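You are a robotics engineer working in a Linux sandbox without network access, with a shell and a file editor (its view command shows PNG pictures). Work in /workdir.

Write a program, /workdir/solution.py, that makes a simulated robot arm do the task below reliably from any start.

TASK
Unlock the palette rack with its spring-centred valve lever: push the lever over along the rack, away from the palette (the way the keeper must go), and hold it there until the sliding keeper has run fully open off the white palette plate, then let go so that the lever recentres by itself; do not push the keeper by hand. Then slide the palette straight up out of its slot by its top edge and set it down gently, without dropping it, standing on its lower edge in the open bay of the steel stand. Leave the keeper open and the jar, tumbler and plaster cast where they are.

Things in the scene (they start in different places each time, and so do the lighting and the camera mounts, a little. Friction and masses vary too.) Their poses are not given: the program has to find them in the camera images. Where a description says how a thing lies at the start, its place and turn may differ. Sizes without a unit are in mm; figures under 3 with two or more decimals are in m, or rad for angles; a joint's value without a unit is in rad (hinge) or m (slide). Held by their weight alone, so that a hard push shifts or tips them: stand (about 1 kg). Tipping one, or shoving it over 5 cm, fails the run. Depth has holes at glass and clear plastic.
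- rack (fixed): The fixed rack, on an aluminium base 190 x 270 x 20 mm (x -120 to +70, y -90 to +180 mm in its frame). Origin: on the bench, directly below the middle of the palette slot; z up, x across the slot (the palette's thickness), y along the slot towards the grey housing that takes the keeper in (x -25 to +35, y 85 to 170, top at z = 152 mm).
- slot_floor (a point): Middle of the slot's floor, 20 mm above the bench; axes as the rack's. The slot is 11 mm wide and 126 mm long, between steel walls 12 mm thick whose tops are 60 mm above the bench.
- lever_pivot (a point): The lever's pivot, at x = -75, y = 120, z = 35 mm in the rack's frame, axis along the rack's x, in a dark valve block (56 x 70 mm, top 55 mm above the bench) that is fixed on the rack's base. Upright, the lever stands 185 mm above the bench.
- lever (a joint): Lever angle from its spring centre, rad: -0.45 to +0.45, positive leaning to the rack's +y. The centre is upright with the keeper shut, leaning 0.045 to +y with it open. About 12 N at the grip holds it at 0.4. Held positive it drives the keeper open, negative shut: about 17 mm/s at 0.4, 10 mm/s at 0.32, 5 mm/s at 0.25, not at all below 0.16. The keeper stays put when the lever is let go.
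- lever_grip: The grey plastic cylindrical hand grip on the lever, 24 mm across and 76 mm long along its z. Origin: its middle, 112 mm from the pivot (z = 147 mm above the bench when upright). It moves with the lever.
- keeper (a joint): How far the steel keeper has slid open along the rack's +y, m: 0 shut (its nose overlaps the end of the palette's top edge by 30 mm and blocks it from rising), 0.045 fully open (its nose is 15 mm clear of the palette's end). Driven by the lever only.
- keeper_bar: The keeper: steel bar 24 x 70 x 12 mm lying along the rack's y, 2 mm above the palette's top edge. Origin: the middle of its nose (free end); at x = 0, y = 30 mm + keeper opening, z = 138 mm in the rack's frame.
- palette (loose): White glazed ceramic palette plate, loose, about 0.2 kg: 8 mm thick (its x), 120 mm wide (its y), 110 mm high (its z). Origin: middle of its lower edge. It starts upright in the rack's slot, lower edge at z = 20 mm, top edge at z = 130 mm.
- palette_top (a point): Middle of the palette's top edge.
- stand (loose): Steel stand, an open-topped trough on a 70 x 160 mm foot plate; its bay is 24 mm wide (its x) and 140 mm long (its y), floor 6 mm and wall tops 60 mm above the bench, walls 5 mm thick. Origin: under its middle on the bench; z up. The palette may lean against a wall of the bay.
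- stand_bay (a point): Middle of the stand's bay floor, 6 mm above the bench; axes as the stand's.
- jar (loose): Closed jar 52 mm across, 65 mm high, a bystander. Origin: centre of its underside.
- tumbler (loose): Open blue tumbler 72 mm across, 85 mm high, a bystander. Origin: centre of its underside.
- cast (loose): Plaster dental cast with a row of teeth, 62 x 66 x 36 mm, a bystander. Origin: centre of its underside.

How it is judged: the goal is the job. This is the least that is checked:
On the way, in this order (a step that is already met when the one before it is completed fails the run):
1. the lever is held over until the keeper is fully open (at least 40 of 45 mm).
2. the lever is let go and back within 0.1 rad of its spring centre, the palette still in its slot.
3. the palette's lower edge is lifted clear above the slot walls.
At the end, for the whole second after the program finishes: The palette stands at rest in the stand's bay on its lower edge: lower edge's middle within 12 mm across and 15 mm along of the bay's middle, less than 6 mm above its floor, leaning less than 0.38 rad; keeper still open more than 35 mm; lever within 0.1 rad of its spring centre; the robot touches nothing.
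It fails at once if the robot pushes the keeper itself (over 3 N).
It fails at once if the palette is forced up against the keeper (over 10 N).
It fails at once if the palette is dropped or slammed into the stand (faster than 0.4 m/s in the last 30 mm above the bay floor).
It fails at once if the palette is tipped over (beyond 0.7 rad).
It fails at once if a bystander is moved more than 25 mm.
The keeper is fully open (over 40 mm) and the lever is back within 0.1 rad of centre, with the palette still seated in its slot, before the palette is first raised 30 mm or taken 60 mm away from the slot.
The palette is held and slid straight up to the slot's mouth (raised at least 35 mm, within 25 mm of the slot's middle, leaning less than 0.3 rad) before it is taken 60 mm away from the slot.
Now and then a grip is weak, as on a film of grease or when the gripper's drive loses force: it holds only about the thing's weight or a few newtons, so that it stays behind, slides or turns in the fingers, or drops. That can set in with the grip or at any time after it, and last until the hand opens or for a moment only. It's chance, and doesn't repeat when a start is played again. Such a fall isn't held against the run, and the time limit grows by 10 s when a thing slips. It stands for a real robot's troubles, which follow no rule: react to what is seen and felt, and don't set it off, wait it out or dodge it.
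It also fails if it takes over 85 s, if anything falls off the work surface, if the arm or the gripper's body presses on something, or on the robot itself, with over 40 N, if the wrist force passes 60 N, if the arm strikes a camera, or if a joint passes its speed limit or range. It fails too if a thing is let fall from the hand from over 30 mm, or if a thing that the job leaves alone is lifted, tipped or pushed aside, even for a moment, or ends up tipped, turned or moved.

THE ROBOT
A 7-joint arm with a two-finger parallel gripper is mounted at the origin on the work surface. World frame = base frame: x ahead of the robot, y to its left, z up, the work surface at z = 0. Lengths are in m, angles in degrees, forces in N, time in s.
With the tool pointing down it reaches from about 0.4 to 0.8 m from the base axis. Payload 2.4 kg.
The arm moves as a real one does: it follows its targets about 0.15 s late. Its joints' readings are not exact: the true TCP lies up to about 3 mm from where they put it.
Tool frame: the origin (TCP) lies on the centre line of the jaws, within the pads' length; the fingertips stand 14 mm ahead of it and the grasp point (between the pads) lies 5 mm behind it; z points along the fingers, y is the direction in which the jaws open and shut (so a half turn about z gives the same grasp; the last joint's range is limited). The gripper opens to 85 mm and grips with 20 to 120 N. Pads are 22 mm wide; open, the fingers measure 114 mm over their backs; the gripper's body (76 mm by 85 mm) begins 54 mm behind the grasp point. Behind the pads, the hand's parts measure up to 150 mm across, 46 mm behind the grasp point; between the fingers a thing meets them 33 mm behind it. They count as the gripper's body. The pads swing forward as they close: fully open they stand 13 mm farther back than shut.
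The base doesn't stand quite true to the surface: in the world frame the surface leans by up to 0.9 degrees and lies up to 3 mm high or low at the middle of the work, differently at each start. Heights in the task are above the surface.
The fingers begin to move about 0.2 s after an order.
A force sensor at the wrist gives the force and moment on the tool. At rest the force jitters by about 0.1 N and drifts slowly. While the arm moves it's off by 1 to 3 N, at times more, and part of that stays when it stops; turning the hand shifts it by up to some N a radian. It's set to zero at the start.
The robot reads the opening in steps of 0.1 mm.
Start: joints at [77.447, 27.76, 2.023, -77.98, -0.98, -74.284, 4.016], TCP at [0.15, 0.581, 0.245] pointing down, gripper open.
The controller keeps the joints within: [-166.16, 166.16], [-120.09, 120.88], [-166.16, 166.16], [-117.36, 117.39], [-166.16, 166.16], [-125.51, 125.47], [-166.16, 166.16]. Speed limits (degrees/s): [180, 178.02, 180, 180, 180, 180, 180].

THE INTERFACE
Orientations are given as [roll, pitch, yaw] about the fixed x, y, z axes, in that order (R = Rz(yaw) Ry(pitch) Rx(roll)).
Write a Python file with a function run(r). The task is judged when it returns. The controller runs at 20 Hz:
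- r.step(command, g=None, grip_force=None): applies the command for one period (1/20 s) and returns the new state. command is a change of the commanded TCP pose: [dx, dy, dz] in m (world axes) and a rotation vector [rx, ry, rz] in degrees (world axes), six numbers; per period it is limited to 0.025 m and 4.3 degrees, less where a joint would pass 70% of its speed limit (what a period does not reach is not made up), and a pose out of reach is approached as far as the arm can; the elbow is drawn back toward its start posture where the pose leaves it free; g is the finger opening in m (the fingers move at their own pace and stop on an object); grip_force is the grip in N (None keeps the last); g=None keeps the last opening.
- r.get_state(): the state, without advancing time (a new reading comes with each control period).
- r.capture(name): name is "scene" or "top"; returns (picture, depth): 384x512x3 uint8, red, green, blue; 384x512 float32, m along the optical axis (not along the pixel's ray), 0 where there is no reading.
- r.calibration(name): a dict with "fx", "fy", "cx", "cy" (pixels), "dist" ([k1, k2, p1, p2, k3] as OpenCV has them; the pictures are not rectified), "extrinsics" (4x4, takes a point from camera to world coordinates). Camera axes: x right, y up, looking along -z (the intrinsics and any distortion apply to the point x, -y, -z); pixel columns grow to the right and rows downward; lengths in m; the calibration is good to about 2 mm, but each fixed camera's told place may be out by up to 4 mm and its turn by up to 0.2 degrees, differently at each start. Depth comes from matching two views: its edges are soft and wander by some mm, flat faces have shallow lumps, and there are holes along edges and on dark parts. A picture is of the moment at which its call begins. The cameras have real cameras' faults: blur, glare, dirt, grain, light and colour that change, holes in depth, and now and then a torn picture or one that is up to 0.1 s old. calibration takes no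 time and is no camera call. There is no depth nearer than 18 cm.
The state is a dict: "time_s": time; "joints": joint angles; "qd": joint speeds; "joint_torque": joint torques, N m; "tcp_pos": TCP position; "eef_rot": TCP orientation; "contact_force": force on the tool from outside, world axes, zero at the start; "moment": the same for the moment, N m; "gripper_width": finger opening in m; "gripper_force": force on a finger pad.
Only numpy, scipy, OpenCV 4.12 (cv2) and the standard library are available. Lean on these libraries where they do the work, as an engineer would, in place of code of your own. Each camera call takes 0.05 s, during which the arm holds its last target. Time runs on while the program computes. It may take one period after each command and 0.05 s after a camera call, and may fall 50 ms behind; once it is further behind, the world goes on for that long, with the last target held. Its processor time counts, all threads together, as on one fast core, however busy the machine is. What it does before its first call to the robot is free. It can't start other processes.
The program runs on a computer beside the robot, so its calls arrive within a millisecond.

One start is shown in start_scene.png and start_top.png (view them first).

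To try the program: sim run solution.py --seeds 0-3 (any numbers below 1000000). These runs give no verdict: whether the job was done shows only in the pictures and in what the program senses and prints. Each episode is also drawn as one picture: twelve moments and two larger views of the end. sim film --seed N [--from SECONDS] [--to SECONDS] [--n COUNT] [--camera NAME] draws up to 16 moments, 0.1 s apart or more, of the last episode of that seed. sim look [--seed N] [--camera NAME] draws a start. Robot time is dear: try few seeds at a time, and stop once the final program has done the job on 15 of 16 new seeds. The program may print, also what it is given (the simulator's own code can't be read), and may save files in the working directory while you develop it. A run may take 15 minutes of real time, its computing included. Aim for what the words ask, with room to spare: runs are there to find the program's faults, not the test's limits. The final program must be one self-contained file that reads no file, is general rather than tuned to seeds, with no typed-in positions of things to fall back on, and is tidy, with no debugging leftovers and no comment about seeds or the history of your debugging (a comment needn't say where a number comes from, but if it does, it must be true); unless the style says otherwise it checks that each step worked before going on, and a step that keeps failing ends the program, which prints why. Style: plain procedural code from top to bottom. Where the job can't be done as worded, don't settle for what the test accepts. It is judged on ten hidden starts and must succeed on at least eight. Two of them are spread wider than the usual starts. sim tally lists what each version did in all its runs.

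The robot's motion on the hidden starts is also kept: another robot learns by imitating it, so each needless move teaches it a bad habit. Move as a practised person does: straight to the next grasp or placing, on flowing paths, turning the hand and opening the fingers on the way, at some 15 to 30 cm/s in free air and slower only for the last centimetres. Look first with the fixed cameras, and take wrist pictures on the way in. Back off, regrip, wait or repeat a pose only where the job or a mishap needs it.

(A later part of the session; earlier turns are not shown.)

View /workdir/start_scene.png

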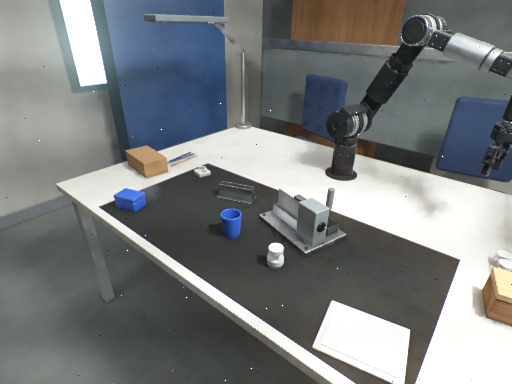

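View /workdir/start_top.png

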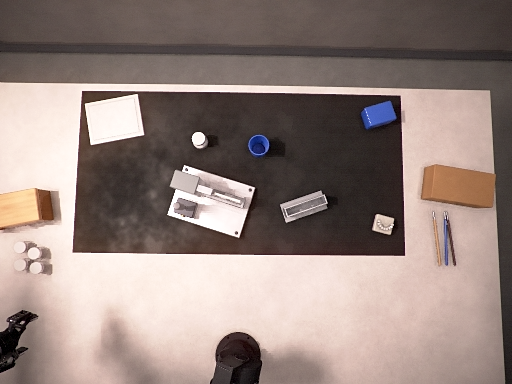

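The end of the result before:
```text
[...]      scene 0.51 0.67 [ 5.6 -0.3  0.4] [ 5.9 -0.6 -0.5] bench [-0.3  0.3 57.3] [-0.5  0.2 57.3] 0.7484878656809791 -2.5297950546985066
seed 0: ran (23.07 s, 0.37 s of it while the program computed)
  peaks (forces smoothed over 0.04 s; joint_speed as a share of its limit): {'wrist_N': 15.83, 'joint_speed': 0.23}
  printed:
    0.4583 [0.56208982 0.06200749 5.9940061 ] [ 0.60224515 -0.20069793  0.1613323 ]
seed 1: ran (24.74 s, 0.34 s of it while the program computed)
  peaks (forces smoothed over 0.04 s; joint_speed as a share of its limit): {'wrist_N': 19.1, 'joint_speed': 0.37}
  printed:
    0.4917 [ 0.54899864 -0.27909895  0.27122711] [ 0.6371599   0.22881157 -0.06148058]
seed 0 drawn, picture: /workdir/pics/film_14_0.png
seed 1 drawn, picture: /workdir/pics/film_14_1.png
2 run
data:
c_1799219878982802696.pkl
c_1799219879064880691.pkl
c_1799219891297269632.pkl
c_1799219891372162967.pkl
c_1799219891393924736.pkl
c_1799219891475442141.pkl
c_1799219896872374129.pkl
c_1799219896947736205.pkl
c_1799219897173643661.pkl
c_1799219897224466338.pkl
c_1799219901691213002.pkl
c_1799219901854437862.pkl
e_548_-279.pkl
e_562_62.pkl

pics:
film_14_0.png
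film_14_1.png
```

View /workdir/pics/film_14_0.png

```bash
cd /workdir; cat > l.py <<'E'
import pickle,sys,numpy as np
np.set_printoptions(precision=1,suppress=True,linewidth=200,floatmode='fixed')
d=pickle.load(open(sys.argv[1],'rb')); st=int(sys.argv[2]); tags=sys.argv[3:]
for i,s in enumerate(d['LOG']):
    if tags and s['tag'] not in tags: continue
    T=d['S'] if s['tag'] in('down','open','up') else d['R']; I=np.linalg.inv(T)
    if i%st==0: print('%.2f'%s['time_s'],s['tag'],(I[:3,:3]@s['tcp_pos']+I[:3,3])*1e3,I[:3,:3]@(s['cmd']-s['tcp_pos'])*1e3,'F',I[:3,:3]@s['contact_force'],'M',I[:3,:3]@s['moment']*100,'%.1f %.1f'%(s['gripper_width']*1e3,s['gripper_force']))
E
python l.py data/e_562_62.pkl 2; python -c "import matplotlib"
```

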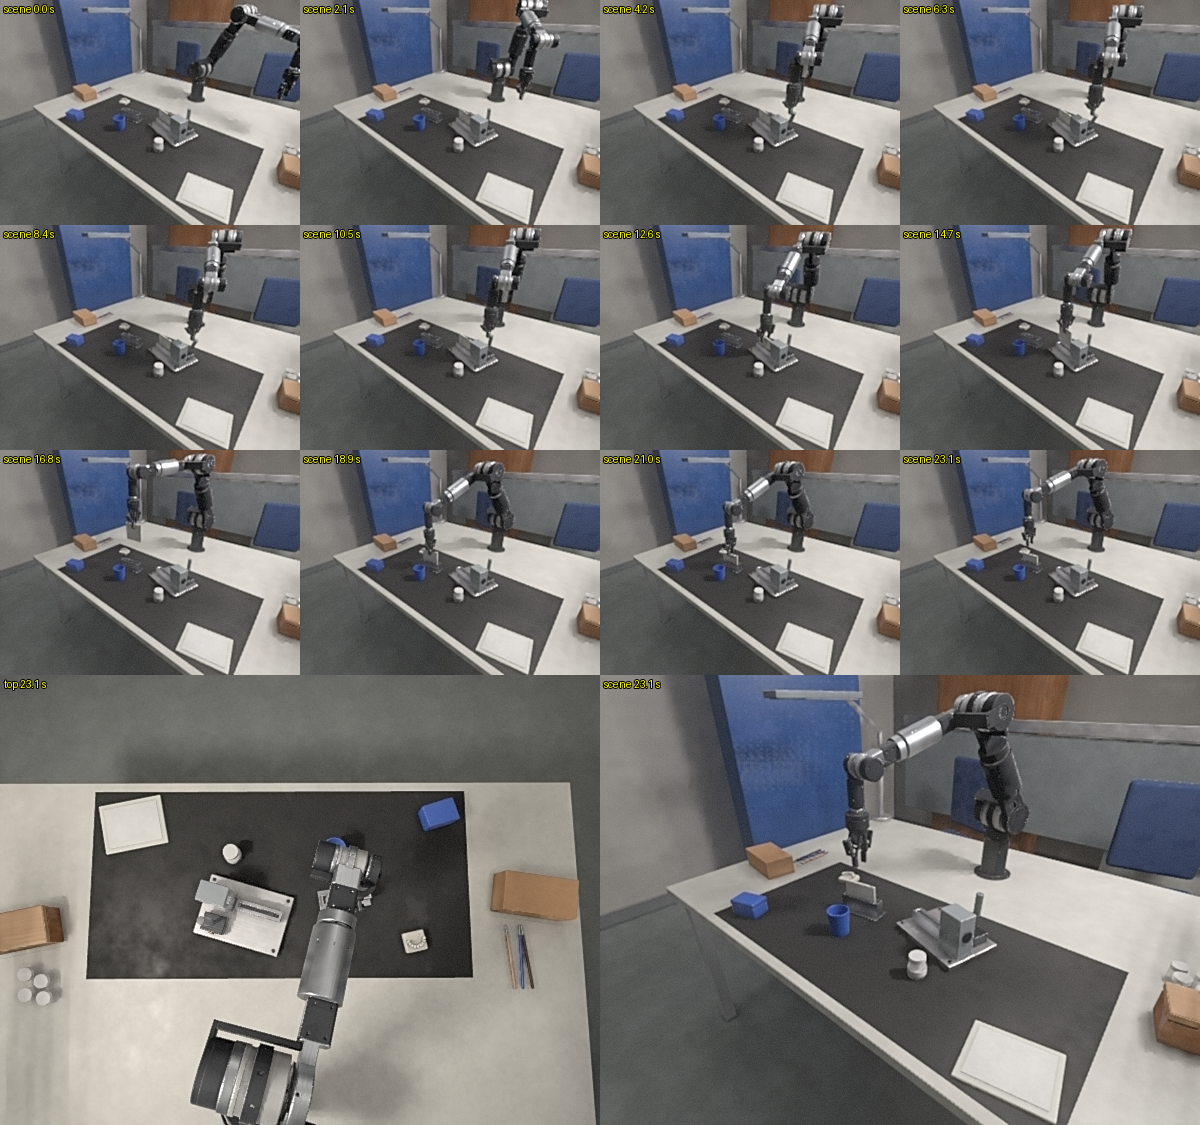

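```text
0.61 go [-543.2  382.3  238.9] [ 1.3 -0.9 -0.0] F [0.0 0.0 0.1] M [-1.2  0.3 -1.1] 85.4 0.0
0.71 go [-543.0  382.3  239.0] [ 6.3 -4.2 -0.2] F [-0.5 -0.0  0.1] M [ 0.6  0.6 -1.4] 85.4 0.0
0.81 go [-539.9  380.2  239.2] [14.4 -9.4 -0.3] F [-1.1  0.3 -0.1] M [2.1 3.9 0.2] 79.9 0.0
0.91 go [-530.4  373.7  239.0] [ 21.9 -14.1  -0.1] F [-0.7  0.1 -0.7] M [1.8 5.2 1.3] 66.3 0.0
1.01 go [-515.0  363.8  239.3] [ 29.0 -19.0  -0.3] F [-0.3  0.8 -0.4] M [3.4 3.3 1.3] 51.7 0.0
1.11 go [-494.6  350.7  239.7] [ 33.2 -22.0  -0.6] F [-0.5  0.7 -0.3] M [ 2.8  3.7 -0.6] 36.1 0.0
1.21 go [-470.8  335.3  240.0] [ 34.1 -22.8  -0.9] F [ 0.3  1.1 -0.4] M [-1.9  1.5 -2.0] 20.3 0.0
1.31 go [-446.2  319.2  240.3] [ 34.1 -22.9  -1.1] F [-1.5  0.1 -0.5] M [2.0 1.5 0.4] 4.6 0.0
1.41 go [-421.6  303.1  240.4] [ 34.1 -22.9  -1.2] F [-0.5  0.8 -0.5] M [-0.1 -0.8  0.3] 0.0 0.0
1.51 go [-397.0  286.9  240.5] [ 34.1 -22.9  -1.2] F [ 0.4  0.6 -0.4] M [-1.0  1.4  0.2] 0.0 0.0
1.61 go [-372.4  270.7  240.5] [ 34.1 -22.9  -1.2] F [-0.3  1.1  0.4] M [-0.5 -1.3 -0.9] 0.0 0.0
1.71 go [-347.8  254.5  240.6] [ 34.2 -22.9  -1.2] F [ 0.3  0.5 -0.2] M [1.1 0.2 1.0] 0.0 0.0
1.81 go [-323.2  238.3  240.6] [ 34.3 -22.8  -1.2] F [-0.4  0.4 -0.6] M [-0.4  0.9  0.9] 0.0 0.0
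1.91 go [-298.7  222.1  240.7] [ 34.4 -22.8  -1.1] F [ 0.4 -0.1  0.0] M [ 0.8 -0.5  0.5] 0.0 0.0
2.01 go [-274.1  205.9  240.7] [ 34.4 -22.8  -1.1] F [ 0.3 -0.2 -0.0] M [-0.7  0.1  1.4] 0.0 0.0
2.11 go [-249.7  189.4  241.1] [ 34.7 -22.5  -1.5] F [-0.0  0.5  0.3] M [ 0.5 -0.2  0.9] 0.0 0.0
2.21 go [-225.6  172.6  240.9] [ 35.2 -21.9  -1.2] F [-1.4 -0.4 -0.0] M [-1.3  1.5 -0.5] 0.0 0.0
2.31 go [-200.7  156.8  241.0] [ 35.0 -22.3  -1.2] F [-0.2  0.8  0.8] M [-1.4 -1.0 -0.2] 0.0 0.0
2.41 go [-176.2  140.7  241.1] [ 35.1 -22.3  -1.2] F [ 0.4  0.2 -0.3] M [-0.1  0.9 -0.1] 0.0 0.0
2.51 go [-151.7  124.6  241.2] [ 33.7 -21.3  -1.6] F [-0.4 -0.8 -0.6] M [0.4 0.9 0.4] 0.0 0.0
2.61 go [-128.0  109.1  240.8] [ 27.6 -17.0  -5.9] F [ 0.3 -0.5 -0.1] M [-2.8 -1.7 -0.2] 0.0 0.0
2.71 go [-108.5   95.8  237.9] [ 20.4 -11.1 -12.3] F [ 0.0  0.2 -0.3] M [-1.8  1.3 -0.2] 0.0 0.0
2.81 go [-93.3  85.4 230.7] [ 13.5  -5.1 -19.2] F [ 0.7 -0.4  0.1] M [-2.9 -2.3 -0.1] 0.0 0.0
2.91 go [-82.4  80.5 219.2] [  6.7  -1.6 -26.1] F [ 1.1 -0.5  0.5] M [-3.0 -3.5 -0.1] 0.0 0.0
3.01 go [-76.7  78.9 202.6] [  1.7   0.5 -23.0] F [-0.2 -1.1 -0.0] M [-0.9 -2.8 -0.3] 0.0 0.0
3.11 go [-75.2  78.1 187.2] [  0.2   1.7 -13.6] F [ 0.6  0.6 -0.7] M [-3.4 -2.1 -0.2] 0.0 0.0
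3.21 push [-75.3  78.9 177.7] [ 0.3  2.0 -5.7] F [-0.0 -0.4 -0.6] M [-1.2  0.1 -1.8] 0.0 0.0
3.31 push [-75.5  80.8 174.2] [ 0.5  5.5 -2.2] F [ 0.3 -0.2 -0.2] M [-1.4 -0.1 -1.4] 0.0 0.0
3.41 push [-75.9  84.0 172.9] [ 0.9  8.3 -0.9] F [-0.6 -0.5 -0.1] M [-3.6  2.4  0.1] 0.0 0.0
3.51 push [-74.6  89.5 172.9] [-0.4  8.7 -0.9] F [ 0.2  0.4 -0.4] M [-2.6 -0.8  0.4] 0.0 0.0
3.61 push [-74.4  95.4 172.9] [-0.6  8.7 -0.9] F [-0.1 -0.2 -0.3] M [-11.2  -0.1  -0.2] 0.0 0.4
3.71 push [-74.4 101.0 172.9] [-0.6  9.0 -0.9] F [ 0.1 -2.1  1.9] M [-32.2  -0.7   0.7] 0.0 0.9
3.81 push [-74.4 106.8 172.9] [-0.6  9.2 -0.9] F [ 0.3 -2.9  2.5] M [-49.9  -0.4   1.3] -0.0 1.5
3.91 push [-74.4 112.7 172.8] [-0.6  9.3 -0.8] F [ 0.7 -3.5  2.1] M [-66.4  -7.0  -0.7] -0.0 2.0
4.01 push [-74.5 118.4 172.6] [-0.5  9.4 -0.6] F [ 0.7 -4.3  0.8] M [-88.9 -17.1  -0.0] -0.0 2.4
4.11 push [-74.7 124.0 172.2] [-0.3  9.8 -0.2] F [ 1.7 -6.0 -1.5] M [-117.1  -27.8   -1.7] -0.0 2.8
4.21 push [-74.8 129.1 171.7] [-0.2 10.6  0.3] F [ 2.3 -7.4 -4.2] M [-147.0  -38.6   -0.1] -0.0 3.1
4.31 push [-74.8 134.1 171.2] [-0.2 11.6  0.8] F [ 2.1 -8.8 -5.6] M [-173.2  -39.5    2.0] -0.0 3.4
4.41 push [-74.9 139.3 171.0] [-0.1  9.7  1.0] F [ 1.1 -9.6 -5.4] M [-192.4  -31.1    1.6] -0.0 3.8
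4.51 hold [-74.9 143.3 170.7] [-0.1  5.7  1.3] F [  1.8 -10.3  -5.5] M [-205.1  -34.1    2.9] -0.0 3.9
4.61 hold [-75.1 144.9 170.7] [0.1 4.1 1.3] F [  2.2 -10.6  -5.1] M [-207.9  -45.2    0.8] -0.0 4.0
4.71 hold [-75.2 145.6 170.6] [0.2 3.4 1.4] F [ 1.5 -9.6  0.7] M [-171.1  -35.9    1.1] -0.0 4.4
4.81 hold [-75.3 146.3 170.6] [0.3 2.7 1.4] F [ 1.9 -9.9 -1.6] M [-184.4  -38.8    0.9] -0.0 4.3
4.91 hold [-75.2 146.5 170.5] [0.2 2.5 1.5] F [ 1.8 -9.8 -1.5] M [-187.9  -32.3    0.7] -0.0 4.3
5.01 hold [-75.1 146.7 170.6] [0.1 2.3 1.4] F [  1.2 -10.4  -3.2] M [-200.8  -23.6    3.4] -0.0 4.1
5.11 hold [-75.0 146.8 170.7] [-0.0  2.2  1.3] F [  0.8 -10.8  -4.2] M [-205.9  -18.0    1.1] -0.0 4.1
5.21 hold [-75.0 146.8 170.6] [0.0 2.2 1.4] F [  1.0 -10.5  -3.8] M [-202.7  -21.3    2.0] -0.0 4.1
5.31 hold [-75.0 146.8 170.7] [0.0 2.2 1.3] F [  1.1 -10.6  -4.0] M [-202.7  -22.9    2.0] -0.0 4.0
5.41 hold [-75.0 146.8 170.7] [0.0 2.2 1.3] F [  1.1 -10.4  -3.9] M [-200.5  -24.8    1.5] -0.0 4.0
5.61 hold [-75.0 146.7 170.7] [0.0 2.3 1.3] F [  1.2 -10.3  -3.8] M [-200.0  -24.5    2.0] -0.0 4.0
5.71 hold [-75.1 146.7 170.7] [0.1 2.3 1.3] F [  1.3 -10.4  -3.9] M [-200.3  -26.2    1.8] -0.0 4.0
5.81 hold [-75.1 146.7 170.7] [0.1 2.3 1.3] F [  1.3 -10.2  -4.0] M [-198.9  -26.9    1.7] -0.0 4.0
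5.91 hold [-75.1 146.7 170.7] [0.1 2.3 1.3] F [  1.3 -10.2  -4.0] M [-199.6  -29.4    2.7] -0.0 3.9
6.01 hold [-75.1 146.7 170.7] [0.1 2.3 1.3] F [  1.3 -10.2  -4.0] M [-197.4  -30.6    2.1] -0.0 3.9
6.11 hold [-75.1 146.7 170.7] [0.1 2.3 1.3] F [  1.4 -10.3  -3.9] M [-195.7  -29.8    0.7] -0.0 3.9
6.21 hold [-75.1 146.7 170.7] [0.1 2.3 1.3] F [  1.5 -10.2  -4.1] M [-196.4  -29.3    1.4] -0.0 3.9
6.31 hold [-75.1 146.7 170.7] [0.1 2.3 1.3] F [  1.5 -10.2  -4.1] M [-194.9  -30.7   -0.4] -0.0 3.9
6.41 hold [-75.1 146.7 170.7] [0.1 2.3 1.3] F [  1.6 -10.0  -4.1] M [-195.6  -33.4    1.8] -0.0 3.8
6.51 hold [-75.2 146.7 170.7] [0.2 2.3 1.3] F [  1.6 -10.1  -4.1] M [-194.4  -34.6    1.4] -0.0 3.8
6.71 hold [-75.2 146.6 170.7] [0.2 2.4 1.3] F [  1.6 -10.0  -4.2] M [-193.5  -35.5    1.7] -0.0 3.8
6.81 hold [-75.2 146.6 170.7] [0.2 2.4 1.3] F [  1.8 -10.0  -4.1] M [-193.0  -34.1    1.5] -0.0 3.8
6.91 hold [-75.2 146.6 170.7] [0.2 2.4 1.3] F [ 1.6 -9.9 -4.2] M [-191.7  -36.0    0.5] -0.0 3.8
7.01 hold [-75.2 146.6 170.7] [0.2 2.4 1.3] F [  1.8 -10.0  -4.1] M [-193.5  -36.8    1.0] -0.0 3.8
7.11 hold [-75.2 146.6 170.7] [0.2 2.4 1.3] F [ 1.6 -9.9 -4.1] M [-191.7  -36.6    0.8] -0.0 3.8
7.21 hold [-75.2 146.6 170.7] [0.2 2.4 1.3] F [ 1.7 -9.9 -4.1] M [-193.6  -37.9    0.7] -0.0 3.8
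7.31 hold [-75.2 146.6 170.7] [0.2 2.4 1.3] F [ 1.9 -9.9 -4.2] M [-192.7  -37.0    0.6] -0.0 3.8
7.41 hold [-75.2 146.6 170.7] [0.2 2.4 1.3] F [  1.8 -10.0  -4.1] M [-191.6  -38.7    3.1] -0.0 3.8
7.51 hold [-75.2 146.6 170.7] [0.2 2.4 1.3] F [ 1.7 -9.8 -4.2] M [-190.7  -36.0    1.6] -0.0 3.8
7.61 hold [-75.2 146.6 170.7] [0.2 2.4 1.3] F [ 1.8 -9.8 -4.1] M [-193.5  -37.7   -0.2] -0.0 3.8
7.81 hold [-75.2 146.6 170.7] [0.2 2.4 1.3] F [ 1.9 -9.8 -4.2] M [-192.3  -36.9   -0.1] -0.0 3.8
7.91 hold [-75.2 146.6 170.7] [0.2 2.4 1.3] F [ 1.8 -9.8 -4.1] M [-190.8  -37.4    0.4] -0.0 3.8
8.01 hold [-75.2 146.6 170.7] [0.2 2.4 1.3] F [ 1.8 -9.8 -4.0] M [-191.5  -37.0    1.1] -0.0 3.8
8.11 hold [-75.2 146.6 170.7] [0.2 2.4 1.3] F [ 1.9 -9.8 -4.1] M [-192.4  -35.5    0.2] -0.0 3.8
8.21 hold [-75.2 146.6 170.7] [0.2 2.4 1.3] F [ 1.8 -9.8 -4.0] M [-193.0  -37.0    0.9] -0.0 3.8
8.31 hold [-75.2 146.6 170.7] [0.2 2.4 1.3] F [ 1.8 -9.8 -4.1] M [-193.0  -37.3    2.4] -0.0 3.8
8.41 hold [-75.2 146.6 170.7] [0.2 2.4 1.3] F [ 1.8 -9.9 -4.1] M [-191.7  -37.5    1.6] -0.0 3.8
8.51 hold [-75.2 146.6 170.7] [0.2 2.4 1.3] F [ 1.8 -9.8 -4.1] M [-191.8  -36.4    1.7] -0.0 3.8
8.61 hold [-75.2 146.6 170.7] [0.2 2.4 1.3] F [ 1.8 -9.9 -4.0] M [-191.5  -36.3    1.0] -0.0 3.8
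8.71 hold [-75.2 146.6 170.7] [0.2 2.4 1.3] F [ 1.9 -9.9 -4.1] M [-190.3  -35.3    0.5] -0.0 3.8
8.91 more [-75.2 146.6 170.7] [0.2 3.8 1.3] F [  1.9 -10.0  -4.1] M [-193.7  -38.5    0.9] -0.0 3.8
9.01 more [-75.3 146.9 170.7] [0.3 4.9 1.3] F [  2.3 -10.3  -4.7] M [-199.9  -47.1   -0.5] -0.0 3.8
9.11 more [-75.3 147.6 170.8] [0.3 5.6 1.2] F [  1.8 -10.8  -5.1] M [-205.8  -38.4    1.5] -0.0 3.8
9.21 more [-75.2 148.7 170.9] [0.2 5.9 1.1] F [  1.1 -10.9  -4.6] M [-205.2  -23.0    2.6] -0.0 3.9
9.31 more [-75.1 149.6 170.8] [0.1 6.4 1.2] F [  0.8 -11.2  -4.5] M [-211.4  -16.2    3.6] -0.0 4.0
9.41 more [-75.1 150.8 170.8] [0.1 6.6 1.2] F [  0.5 -11.2  -4.4] M [-216.5  -14.8    4.5] 0.0 4.1
9.51 more [-75.0 152.1 170.7] [0.0 6.7 1.3] F [  0.8 -11.6  -5.4] M [-224.7  -16.8    4.3] 0.0 4.1
9.61 more [-75.0 153.3 170.7] [0.0 6.9 1.3] F [  1.2 -11.8  -5.0] M [-231.3  -16.3    1.4] 0.0 4.2
9.71 more [-75.0 154.6 170.7] [-0.0  7.0  1.3] F [  0.9 -12.2  -5.2] M [-235.6  -18.1    3.6] 0.0 4.3
9.81 more [-75.0 155.9 170.7] [-0.0  7.1  1.3] F [  1.0 -12.5  -5.0] M [-239.6  -18.2    4.3] 0.0 4.3
9.91 back [-75.0 157.0 170.6] [-0.0  2.7  1.4] F [  0.8 -12.5  -5.3] M [-243.9  -18.5    4.1] 0.0 4.4
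10.01 back [-75.1 156.6 170.6] [ 0.1 -6.9  1.4] F [  0.9 -10.8  -2.4] M [-211.3  -22.9    4.1] 0.0 4.4
10.11 back [-75.0 153.0 171.4] [  0.0 -15.0   0.6] F [ 0.9 -6.0  6.4] M [-114.5  -14.3    0.1] -0.0 4.4
10.21 back [-74.8 145.2 173.1] [ -0.2 -19.0  -1.1] F [-0.7 -3.3 10.7] M [-58.0   2.8  -0.0] -0.0 3.8
10.31 back [-75.0 134.1 173.5] [  0.0 -19.7  -1.5] F [ 0.0 -3.6  8.1] M [-55.1   0.5   0.9] -0.0 2.8
10.41 back [-75.3 122.5 173.0] [  0.3 -19.8  -1.0] F [-0.4 -2.2  4.5] M [-44.5  -4.1  -0.4] -0.0 1.7
10.51 back [-75.6 110.9 172.4] [  0.6 -20.0  -0.4] F [ 0.3 -1.0  1.6] M [-15.0  -1.5  -1.7] -0.0 0.5
10.61 back [-75.8  98.4 172.0] [  0.8 -19.3   0.0] F [ 0.3 -0.3 -0.1] M [ 2.0 -1.2 -2.1] 0.0 0.0
10.71 back [-75.5  85.6 172.2] [  0.5 -18.0  -0.2] F [ 0.3 -0.3  0.6] M [-0.0  0.1  0.7] 0.0 0.0
10.81 back [-75.1  73.3 172.5] [  0.1 -12.5  -0.5] F [-0.1 -0.9  0.1] M [-3.0  0.1 -0.2] 0.0 0.0
11.01 topal [-74.7  61.0 172.8] [ 0.4 -1.5 -0.8] F [ 0.1 -0.1 -0.3] M [-0.9  0.8  0.0] 0.0 0.0
11.11 topal [-74.3  60.1 172.8] [ 5.1 -4.7 -0.6] F [-0.2  0.1 -0.3] M [0.8 1.6 0.1] 0.0 0.0
11.21 topal [-71.4  57.1 172.9] [12.4 -9.9 -0.2] F [-0.9  0.8 -0.5] M [ 2.7  3.5 -0.3] 5.9 0.0
11.31 topal [-62.9  50.7 173.5] [ 18.1 -14.8  -0.3] F [-0.5 -0.0  0.2] M [2.1 1.6 0.0] 20.9 0.0
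11.41 topal [-50.0  40.7 173.9] [ 17.4 -14.6  -1.8] F [ 0.6 -0.5 -0.7] M [ 0.0 -1.9  0.4] 35.8 0.0
11.51 topal [-36.9  30.0 173.1] [ 14.8 -12.3  -4.5] F [ 0.3 -0.0 -0.6] M [-1.4 -1.5 -1.2] 40.0 0.0
11.61 topal [-25.8  20.4 170.2] [12.2 -9.5 -7.9] F [-0.1 -0.4  0.4] M [ 0.1 -2.2 -0.6] 40.0 0.0
11.71 topal [-16.8  12.0 165.0] [  9.7  -6.4 -11.6] F [ 0.3 -0.4  0.5] M [-1.6 -1.5 -0.1] 40.0 0.0
11.81 topal [ -9.4   6.4 157.1] [  6.7  -4.2 -15.1] F [ 0.0 -0.4  0.4] M [-3.0 -1.5 -2.1] 40.0 0.0
11.91 topal [ -3.9   3.3 147.1] [  3.4  -3.0 -19.0] F [0.8 0.1 0.7] M [-0.9 -3.2  0.0] 40.0 0.0
12.01 topal [ -0.4   1.6 134.9] [  0.4  -1.6 -16.6] F [ 0.4 -0.5 -0.5] M [-2.3 -1.6  0.6] 40.0 0.0
12.11 topal [ -0.4   0.3 123.1] [ 0.4 -0.3 -8.1] F [ 0.2 -0.1 -0.4] M [-0.7 -1.4 -0.4] 40.0 0.0
12.21 topal [ -0.7   0.2 117.1] [ 0.7 -0.2 -2.1] F [-0.0 -0.2 -0.4] M [-2.2 -0.8 -1.5] 40.0 0.0
12.31 topal [ -0.3   0.6 116.0] [ 0.3 -0.6 -1.0] F [-0.2  0.2  0.2] M [-1.9 -0.5 -1.6] 40.0 0.0
12.51 close [ -0.1   0.5 115.7] [ 0.1 -0.5 -0.7] F [-0.1  0.4  0.0] M [-0.6  0.8 -2.1] 40.0 0.0
12.61 close [ -0.0   0.3 115.5] [ 0.0 -0.3 -0.5] F [-0.1  0.3  0.1] M [-0.6  0.4 -1.2] 40.0 0.0
12.71 close [ -0.0   0.2 115.4] [ 0.0 -0.2 -0.4] F [-0.0  0.2  0.0] M [-2.2  1.1 -0.6] 34.0 0.0
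12.81 close [ -0.0   0.1 115.3] [ 0.0 -0.1 -0.3] F [0.0 0.6 0.0] M [-0.8  0.9 -0.1] 19.2 0.0
12.91 close [ -0.9   0.0 115.2] [ 0.9 -0.0 -0.2] F [-6.0  0.3  4.6] M [  6.0 101.5 -11.8] 7.1 59.7
13.01 close [ -1.0   0.0 115.2] [ 1.0 -0.0 -0.2] F [-3.1  0.0  2.3] M [ 0.6 79.6 -9.2] 7.1 59.1
13.11 close [ -0.9   0.1 115.2] [ 0.9 -0.1 -0.2] F [-4.0  0.1  1.9] M [  2.9  95.3 -12.3] 7.1 59.0
13.21 close [ -0.9   0.0 115.3] [ 0.9 -0.0 -0.3] F [-4.7  0.1  1.7] M [  1.3 112.6 -12.4] 7.1 59.0
13.31 close [ -0.9   0.1 115.3] [ 0.9 -0.1 -0.3] F [-5.2  0.1  1.6] M [  3.3 121.1 -13.4] 7.1 59.0
13.41 close [ -0.9   0.0 115.3] [ 0.9 -0.0 -0.3] F [-5.2 -0.1  1.5] M [  3.2 117.9 -14.3] 7.1 59.0
13.51 close [ -0.9   0.1 115.3] [ 0.9 -0.1 -0.3] F [-5.2  0.1  1.6] M [  3.7 120.6 -11.5] 7.1 59.0
13.61 close [ -0.9   0.0 115.3] [ 0.9 -0.0 -0.3] F [-5.2  0.1  1.6] M [  3.4 120.5 -12.7] 7.1 59.0
13.71 close [ -0.9   0.0 115.3] [ 0.9 -0.0 -0.3] F [-5.2  0.0  1.7] M [  2.7 117.8 -11.1] 7.1 59.0
13.81 lift [ -0.9   0.1 115.3] [ 0.9 -0.1  3.1] F [-4.8 -0.1 -1.7] M [  2.7 109.3 -10.5] 7.1 58.6
13.91 lift [ -1.0  -0.1 116.5] [1.0 0.1 9.6] F [-2.4  0.1 -3.9] M [  4.3  52.1 -11.4] 7.1 58.5
14.01 lift [ -0.9  -0.7 122.4] [ 0.9  0.7 11.4] F [-2.6 -0.1 -3.5] M [  1.1  59.3 -13.2] 7.1 58.5
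14.11 lift [ -0.7  -0.4 130.8] [ 0.7  0.4 10.9] F [-3.8  0.1 -3.4] M [ 0.3 96.4 -8.8] 7.1 58.4
14.21 lift [ -0.6  -0.1 138.9] [ 0.6  0.1 10.5] F [-4.0  0.1 -3.9] M [  1.2 107.5 -11.0] 7.1 58.3
14.31 lift [ -0.5   0.0 146.8] [ 0.5 -0.0 10.4] F [-4.6  0.3 -3.8] M [  0.4 116.5 -12.2] 7.1 58.3
14.41 lift [ -0.3   0.0 154.6] [ 0.3 -0.0 10.4] F [-3.9 -0.1 -3.9] M [ -0.7 118.0 -11.1] 7.1 58.4
14.51 lift [  2.0   0.2 163.3] [-2.0 -0.2  9.6] F [ 0.6  0.2 -2.2] M [-1.8 -7.8 -1.4] 7.1 58.8
14.61 lift [  1.4   0.0 171.1] [-1.4 -0.0  8.1] F [ 0.2 -0.2 -2.8] M [-1.0  1.9 -0.8] 7.1 58.8
14.71 lift [  1.1   0.1 177.5] [-1.1 -0.1  2.5] F [-0.1  0.0 -2.6] M [-0.5 -0.4  0.7] 7.1 58.8
14.81 lift [  0.9   0.1 180.3] [-0.9 -0.1 -0.3] F [ 0.2  0.3 -2.5] M [-0.1  0.4  0.2] 7.1 58.8
14.91 lift [  0.3   0.0 180.5] [-0.3 -0.0 -0.5] F [-0.0 -0.1 -3.2] M [ 0.2 -1.1 -1.6] 7.1 58.8
15.11 carry [ -0.0  -0.1 180.5] [0.0 0.1 3.0] F [-0.0  0.1 -3.4] M [ 0.2 -0.2  0.2] 7.1 58.8
15.21 carry [ -0.4  -0.2 182.7] [ 0.4  0.2 11.1] F [-0.1 -0.2 -3.6] M [ 0.7 -0.6 -0.6] 7.1 58.8
15.31 carry [ -0.5  -0.2 190.5] [ 0.5  0.2 20.5] F [-0.5 -0.2 -4.4] M [-0.2  1.2 -1.1] 7.1 58.8
15.41 carry [ -0.3  -0.1 205.3] [ 0.3  0.1 29.2] F [ 0.1 -0.4 -3.2] M [-0.0 -0.7 -0.1] 7.1 58.8
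15.51 carry [ -0.1   0.0 226.1] [ 0.1 -0.0 33.2] F [-0.0 -0.2 -3.5] M [-1.2  0.9  0.8] 7.1 58.8
15.61 carry [  0.3   0.1 250.2] [ 0.8 -2.5 32.1] F [ 0.6  0.3 -2.9] M [ 1.5 -0.1 -0.7] 7.1 58.8
15.71 carry [  1.3  -1.1 273.9] [ 3.1 -8.2 25.5] F [ 0.2  0.7 -1.8] M [5.6 1.9 0.2] 7.1 58.8
15.81 carry [  3.9  -6.1 293.5] [  5.9 -14.6  17.7] F [-0.7  0.6 -2.1] M [5.6 4.6 0.7] 7.1 58.8
15.91 carry [  8.3 -15.6 307.5] [  9.2 -21.5  10.7] F [-0.5  1.4 -3.1] M [6.9 5.5 1.6] 7.1 58.8
16.01 carry [ 15.0 -29.8 316.8] [ 12.6 -28.7   3.2] F [-1.4  0.7 -1.7] M [ 5.6  6.4 -2.6] 7.1 58.8
16.11 carry [ 23.9 -48.6 322.0] [ 14.3 -32.3  -2.0] F [-0.7  0.3 -1.9] M [2.8 6.6 0.5] 7.1 58.8
16.21 carry [ 33.9 -70.0 323.1] [ 14.8 -33.4  -3.1] F [-0.5 -0.6 -3.4] M [0.4 6.3 0.6] 7.1 58.8
16.31 carry [ 44.4 -92.3 323.0] [ 15.0 -33.5  -3.0] F [-0.8 -0.7 -2.9] M [ 1.1  3.8 -0.9] 7.1 58.7
16.41 carry [  55.0 -115.3  323.1] [ 14.9 -32.9  -3.1] F [-1.4 -0.7 -2.6] M [ 1.0  4.4 -1.7] 7.1 58.7
16.51 carry [  65.6 -138.4  323.2] [ 14.9 -32.2  -3.2] F [-1.0  0.4 -2.6] M [-3.5  6.0  0.2] 7.1 58.7
16.61 carry [  76.1 -160.7  323.2] [ 14.9 -32.3  -3.5] F [-1.1 -0.3 -3.2] M [-2.2  4.3  0.7] 7.1 58.7
16.71 carry [  86.8 -183.0  322.9] [ 13.3 -29.1  -7.6] F [-1.7  0.3 -2.8] M [-0.4  5.1 -0.8] 7.1 58.7
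16.81 carry [  96.6 -203.5  320.1] [ 10.0 -22.3 -14.1] F [-0.4 -0.4 -1.8] M [-5.5 -3.6 -0.4] 7.1 58.7
16.91 carry [ 103.5 -219.8  312.6] [  7.4 -15.2 -20.9] F [-0.7 -1.0 -2.7] M [-8.0  2.9  0.6] 7.1 58.8
17.01 carry [ 109.7 -231.1  301.1] [  3.5  -8.7 -29.6] F [-0.8 -1.5 -1.9] M [-9.8  3.2  2.1] 7.1 58.8
17.11 carry [ 113.3 -237.7  283.6] [  0.1  -2.6 -36.7] F [-1.3 -0.8 -1.0] M [-11.2   4.6  -1.0] 7.1 58.8
17.21 carry [ 114.5 -239.5  260.8] [ -1.1  -0.9 -38.7] F [-1.3 -1.0 -3.2] M [-3.4  5.5 -1.2] 7.1 58.8
17.31 carry [ 114.8 -239.7  236.5] [ -1.4  -0.6 -35.0] F [-2.4 -0.7 -3.4] M [0.2 8.2 0.6] 7.1 58.7
17.41 carry [ 114.4 -240.6  214.4] [ -1.0   0.3 -26.7] F [-1.7 -0.7 -4.3] M [-3.9  7.7  0.4] 7.1 58.7
17.51 carry [ 114.2 -240.9  197.8] [ -0.8   0.5 -16.4] F [-1.6 -0.3 -4.6] M [-2.9  5.8  0.9] 7.1 58.7
17.61 carry [ 114.0 -240.7  187.7] [-0.6  0.4 -7.7] F [-1.7  0.2 -4.1] M [-0.0  6.7 -1.2] 7.1 58.7
17.71 carry [ 113.9 -240.7  183.4] [-0.5  0.3 -3.4] F [-2.1 -0.5 -3.5] M [-1.9  6.3  0.1] 7.1 58.7
17.81 carry [ 114.0 -240.6  182.4] [-0.6  0.3 -2.4] F [-1.8 -0.2 -3.1] M [ 1.2  9.2 -0.1] 7.1 58.7
18.01 down [  0.3  -0.5 181.2] [-0.3  0.5 -7.2] F [-1.7  0.6 -2.5] M [ 0.3  7.1 -0.5] 7.1 58.7
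18.11 down [  0.4  -0.5 177.3] [-0.4  0.5 -9.3] F [-1.6  0.4 -2.7] M [ 1.0  4.8 -0.0] 7.1 58.7
18.21 down [ -0.1  -0.2 171.1] [ 0.1  0.2 -9.1] F [-2.2  0.1 -3.4] M [ 1.4  5.4 -1.8] 7.1 58.7
18.31 down [ -0.2  -0.1 164.8] [ 0.2  0.1 -8.8] F [-1.5 -0.0 -2.9] M [0.4 6.4 0.6] 7.1 58.7
18.41 down [ -0.2  -0.3 158.8] [ 0.2  0.3 -8.8] F [-1.8  0.1 -2.6] M [-1.4  7.3  0.3] 7.1 58.7
18.51 down [ -0.0  -0.0 152.9] [ 0.0  0.0 -8.9] F [-1.6  0.4 -3.0] M [0.5 5.4 0.7] 7.1 58.7
18.61 down [  0.1   0.1 147.0] [-0.1 -0.1 -9.0] F [-1.7  0.7 -3.2] M [-0.6  6.6 -0.1] 7.1 58.7
18.71 down [  0.1   0.1 141.0] [-0.1 -0.1 -9.0] F [-1.5  0.5 -2.9] M [-0.4  7.0  0.2] 7.1 58.7
18.81 down [  0.2   0.1 135.0] [-0.2 -0.1 -9.0] F [-1.1  1.0 -2.8] M [0.9 6.2 1.5] 7.1 58.7
18.91 down [  0.2   0.2 129.0] [-0.2 -0.2 -9.0] F [-1.1 -0.0 -3.0] M [-1.2  4.8 -0.3] 7.1 58.7
19.01 down [  0.2   0.2 123.0] [-0.2 -0.2 -9.0] F [-1.8 -0.0 -3.3] M [-0.4  5.3 -0.7] 7.1 58.7
19.11 down [  0.1   0.3 117.2] [-0.1 -0.3 -5.2] F [-1.7  0.2 -3.2] M [ 3.1  7.3 -1.9] 7.1 58.7
19.21 down [  0.0   0.4 113.5] [-0.0 -0.4 -3.5] F [-1.8  0.6 -3.0] M [0.5 7.0 0.4] 7.1 58.7
19.31 down [  0.3   0.4 111.5] [-0.3 -0.4 -3.5] F [-1.9  0.4 -3.2] M [ 1.1  6.4 -0.0] 7.1 58.7
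19.41 down [  0.5   0.4 109.7] [-0.5 -0.4 -3.7] F [-1.7  0.3 -3.2] M [ 0.4  4.9 -1.7] 7.1 58.7
19.51 down [  0.4   0.4 107.6] [-0.4 -0.4 -3.6] F [-1.4  0.2 -2.9] M [ 1.8  5.8 -0.2] 7.1 58.7
19.61 down [  0.3   0.3 105.5] [-0.3 -0.3 -3.5] F [-1.2  0.7 -3.2] M [ 1.2  5.0 -0.4] 7.1 58.7
19.71 down [  0.2   0.1 103.5] [-0.2 -0.1 -3.5] F [-1.6  0.3 -2.7] M [ 1.8  5.3 -0.9] 7.1 58.7
19.81 down [  0.1  -0.0 101.5] [-0.1  0.0 -3.5] F [-1.9 -0.6  2.7] M [ 2.2 14.5 -2.1] 7.1 59.6
19.91 open [  0.3  -0.1 101.4] [-0.3  0.1 -3.4] F [-3.7  3.8 14.8] M [89.1 63.3  0.3] 7.1 61.3
20.01 open [  0.4  -0.1 101.4] [-0.4  0.1 -3.4] F [-4.8  3.8 15.5] M [85.6 90.9  0.4] 7.1 61.4
20.11 open [ 0.7 -0.4 99.8] [-0.7  0.4 -1.8] F [-1.4  0.1  0.2] M [1.7 5.8 0.5] 20.4 0.0
20.21 open [ 0.2 -0.1 98.8] [-0.2  0.1 -0.8] F [-1.6  0.5  0.1] M [1.4 5.8 0.2] 35.4 0.0
20.31 open [ 0.2 -0.1 98.6] [-0.2  0.1 -0.6] F [-1.5  0.5  0.0] M [-0.2  5.4  1.1] 40.0 0.0
20.41 open [ 0.1 -0.1 98.6] [-0.1  0.1 -0.6] F [-1.6  0.5  0.1] M [1.1 6.6 0.2] 40.0 0.0
20.51 open [ 0.1 -0.1 98.5] [-0.1  0.1 -0.5] F [-1.4  0.3 -0.0] M [-0.2  4.0 -1.4] 40.0 0.0
20.61 up [ 0.1 -0.0 98.5] [-0.1  0.0  0.4] F [-1.4  0.3  0.0] M [ 1.2  6.6 -0.8] 40.0 0.0
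20.71 up [-0.0  0.0 98.5] [ 0.0 -0.0  7.3] F [-1.1  0.3 -0.6] M [1.1 3.9 0.2] 40.0 0.0
20.81 up [ -1.7   0.8 101.7] [ 1.7 -0.8 17.9] F [-2.3  0.3 -0.8] M [ 2.6  8.4 -0.8] 40.0 0.0
20.91 up [ -1.3   0.7 113.4] [ 1.3 -0.7 25.6] F [-1.7  0.0 -1.5] M [0.2 4.8 1.2] 40.0 0.0
21.01 up [ -0.4   0.2 131.7] [ 0.4 -0.2 27.3] F [-2.0  0.7 -0.4] M [ 1.2  5.3 -0.9] 40.0 0.0
21.11 up [  0.1   0.0 151.5] [-0.1 -0.0 26.9] F [-0.5  0.4  0.4] M [ 2.2  4.8 -0.5] 40.0 0.0
21.21 up [  0.3  -0.1 171.0] [-0.3  0.1 21.2] F [-1.3 -0.2  0.9] M [ 2.0  4.6 -0.3] 40.0 0.0
21.31 up [  0.6  -0.3 187.1] [-0.6  0.3 12.0] F [-2.0  0.6  0.2] M [ 1.9  6.6 -0.6] 40.0 0.0
21.41 up [  0.6  -0.3 196.7] [-0.6  0.3  3.3] F [-1.3  0.9  0.7] M [0.7 4.7 2.4] 40.0 0.0
21.51 up [  0.3  -0.1 199.6] [-0.3  0.1  0.4] F [-1.6  0.7 -0.2] M [ 0.6  6.3 -0.7] 40.0 0.0
21.61 up [ -0.2   0.1 199.8] [ 0.2 -0.1  0.2] F [-1.5  0.5 -0.5] M [2.0 4.4 1.0] 40.0 0.0
Traceback (most recent call last):
  File "<string>", line 1, in <module>
    import matplotlib
ModuleNotFoundError: No module named 'matplotlib'
```

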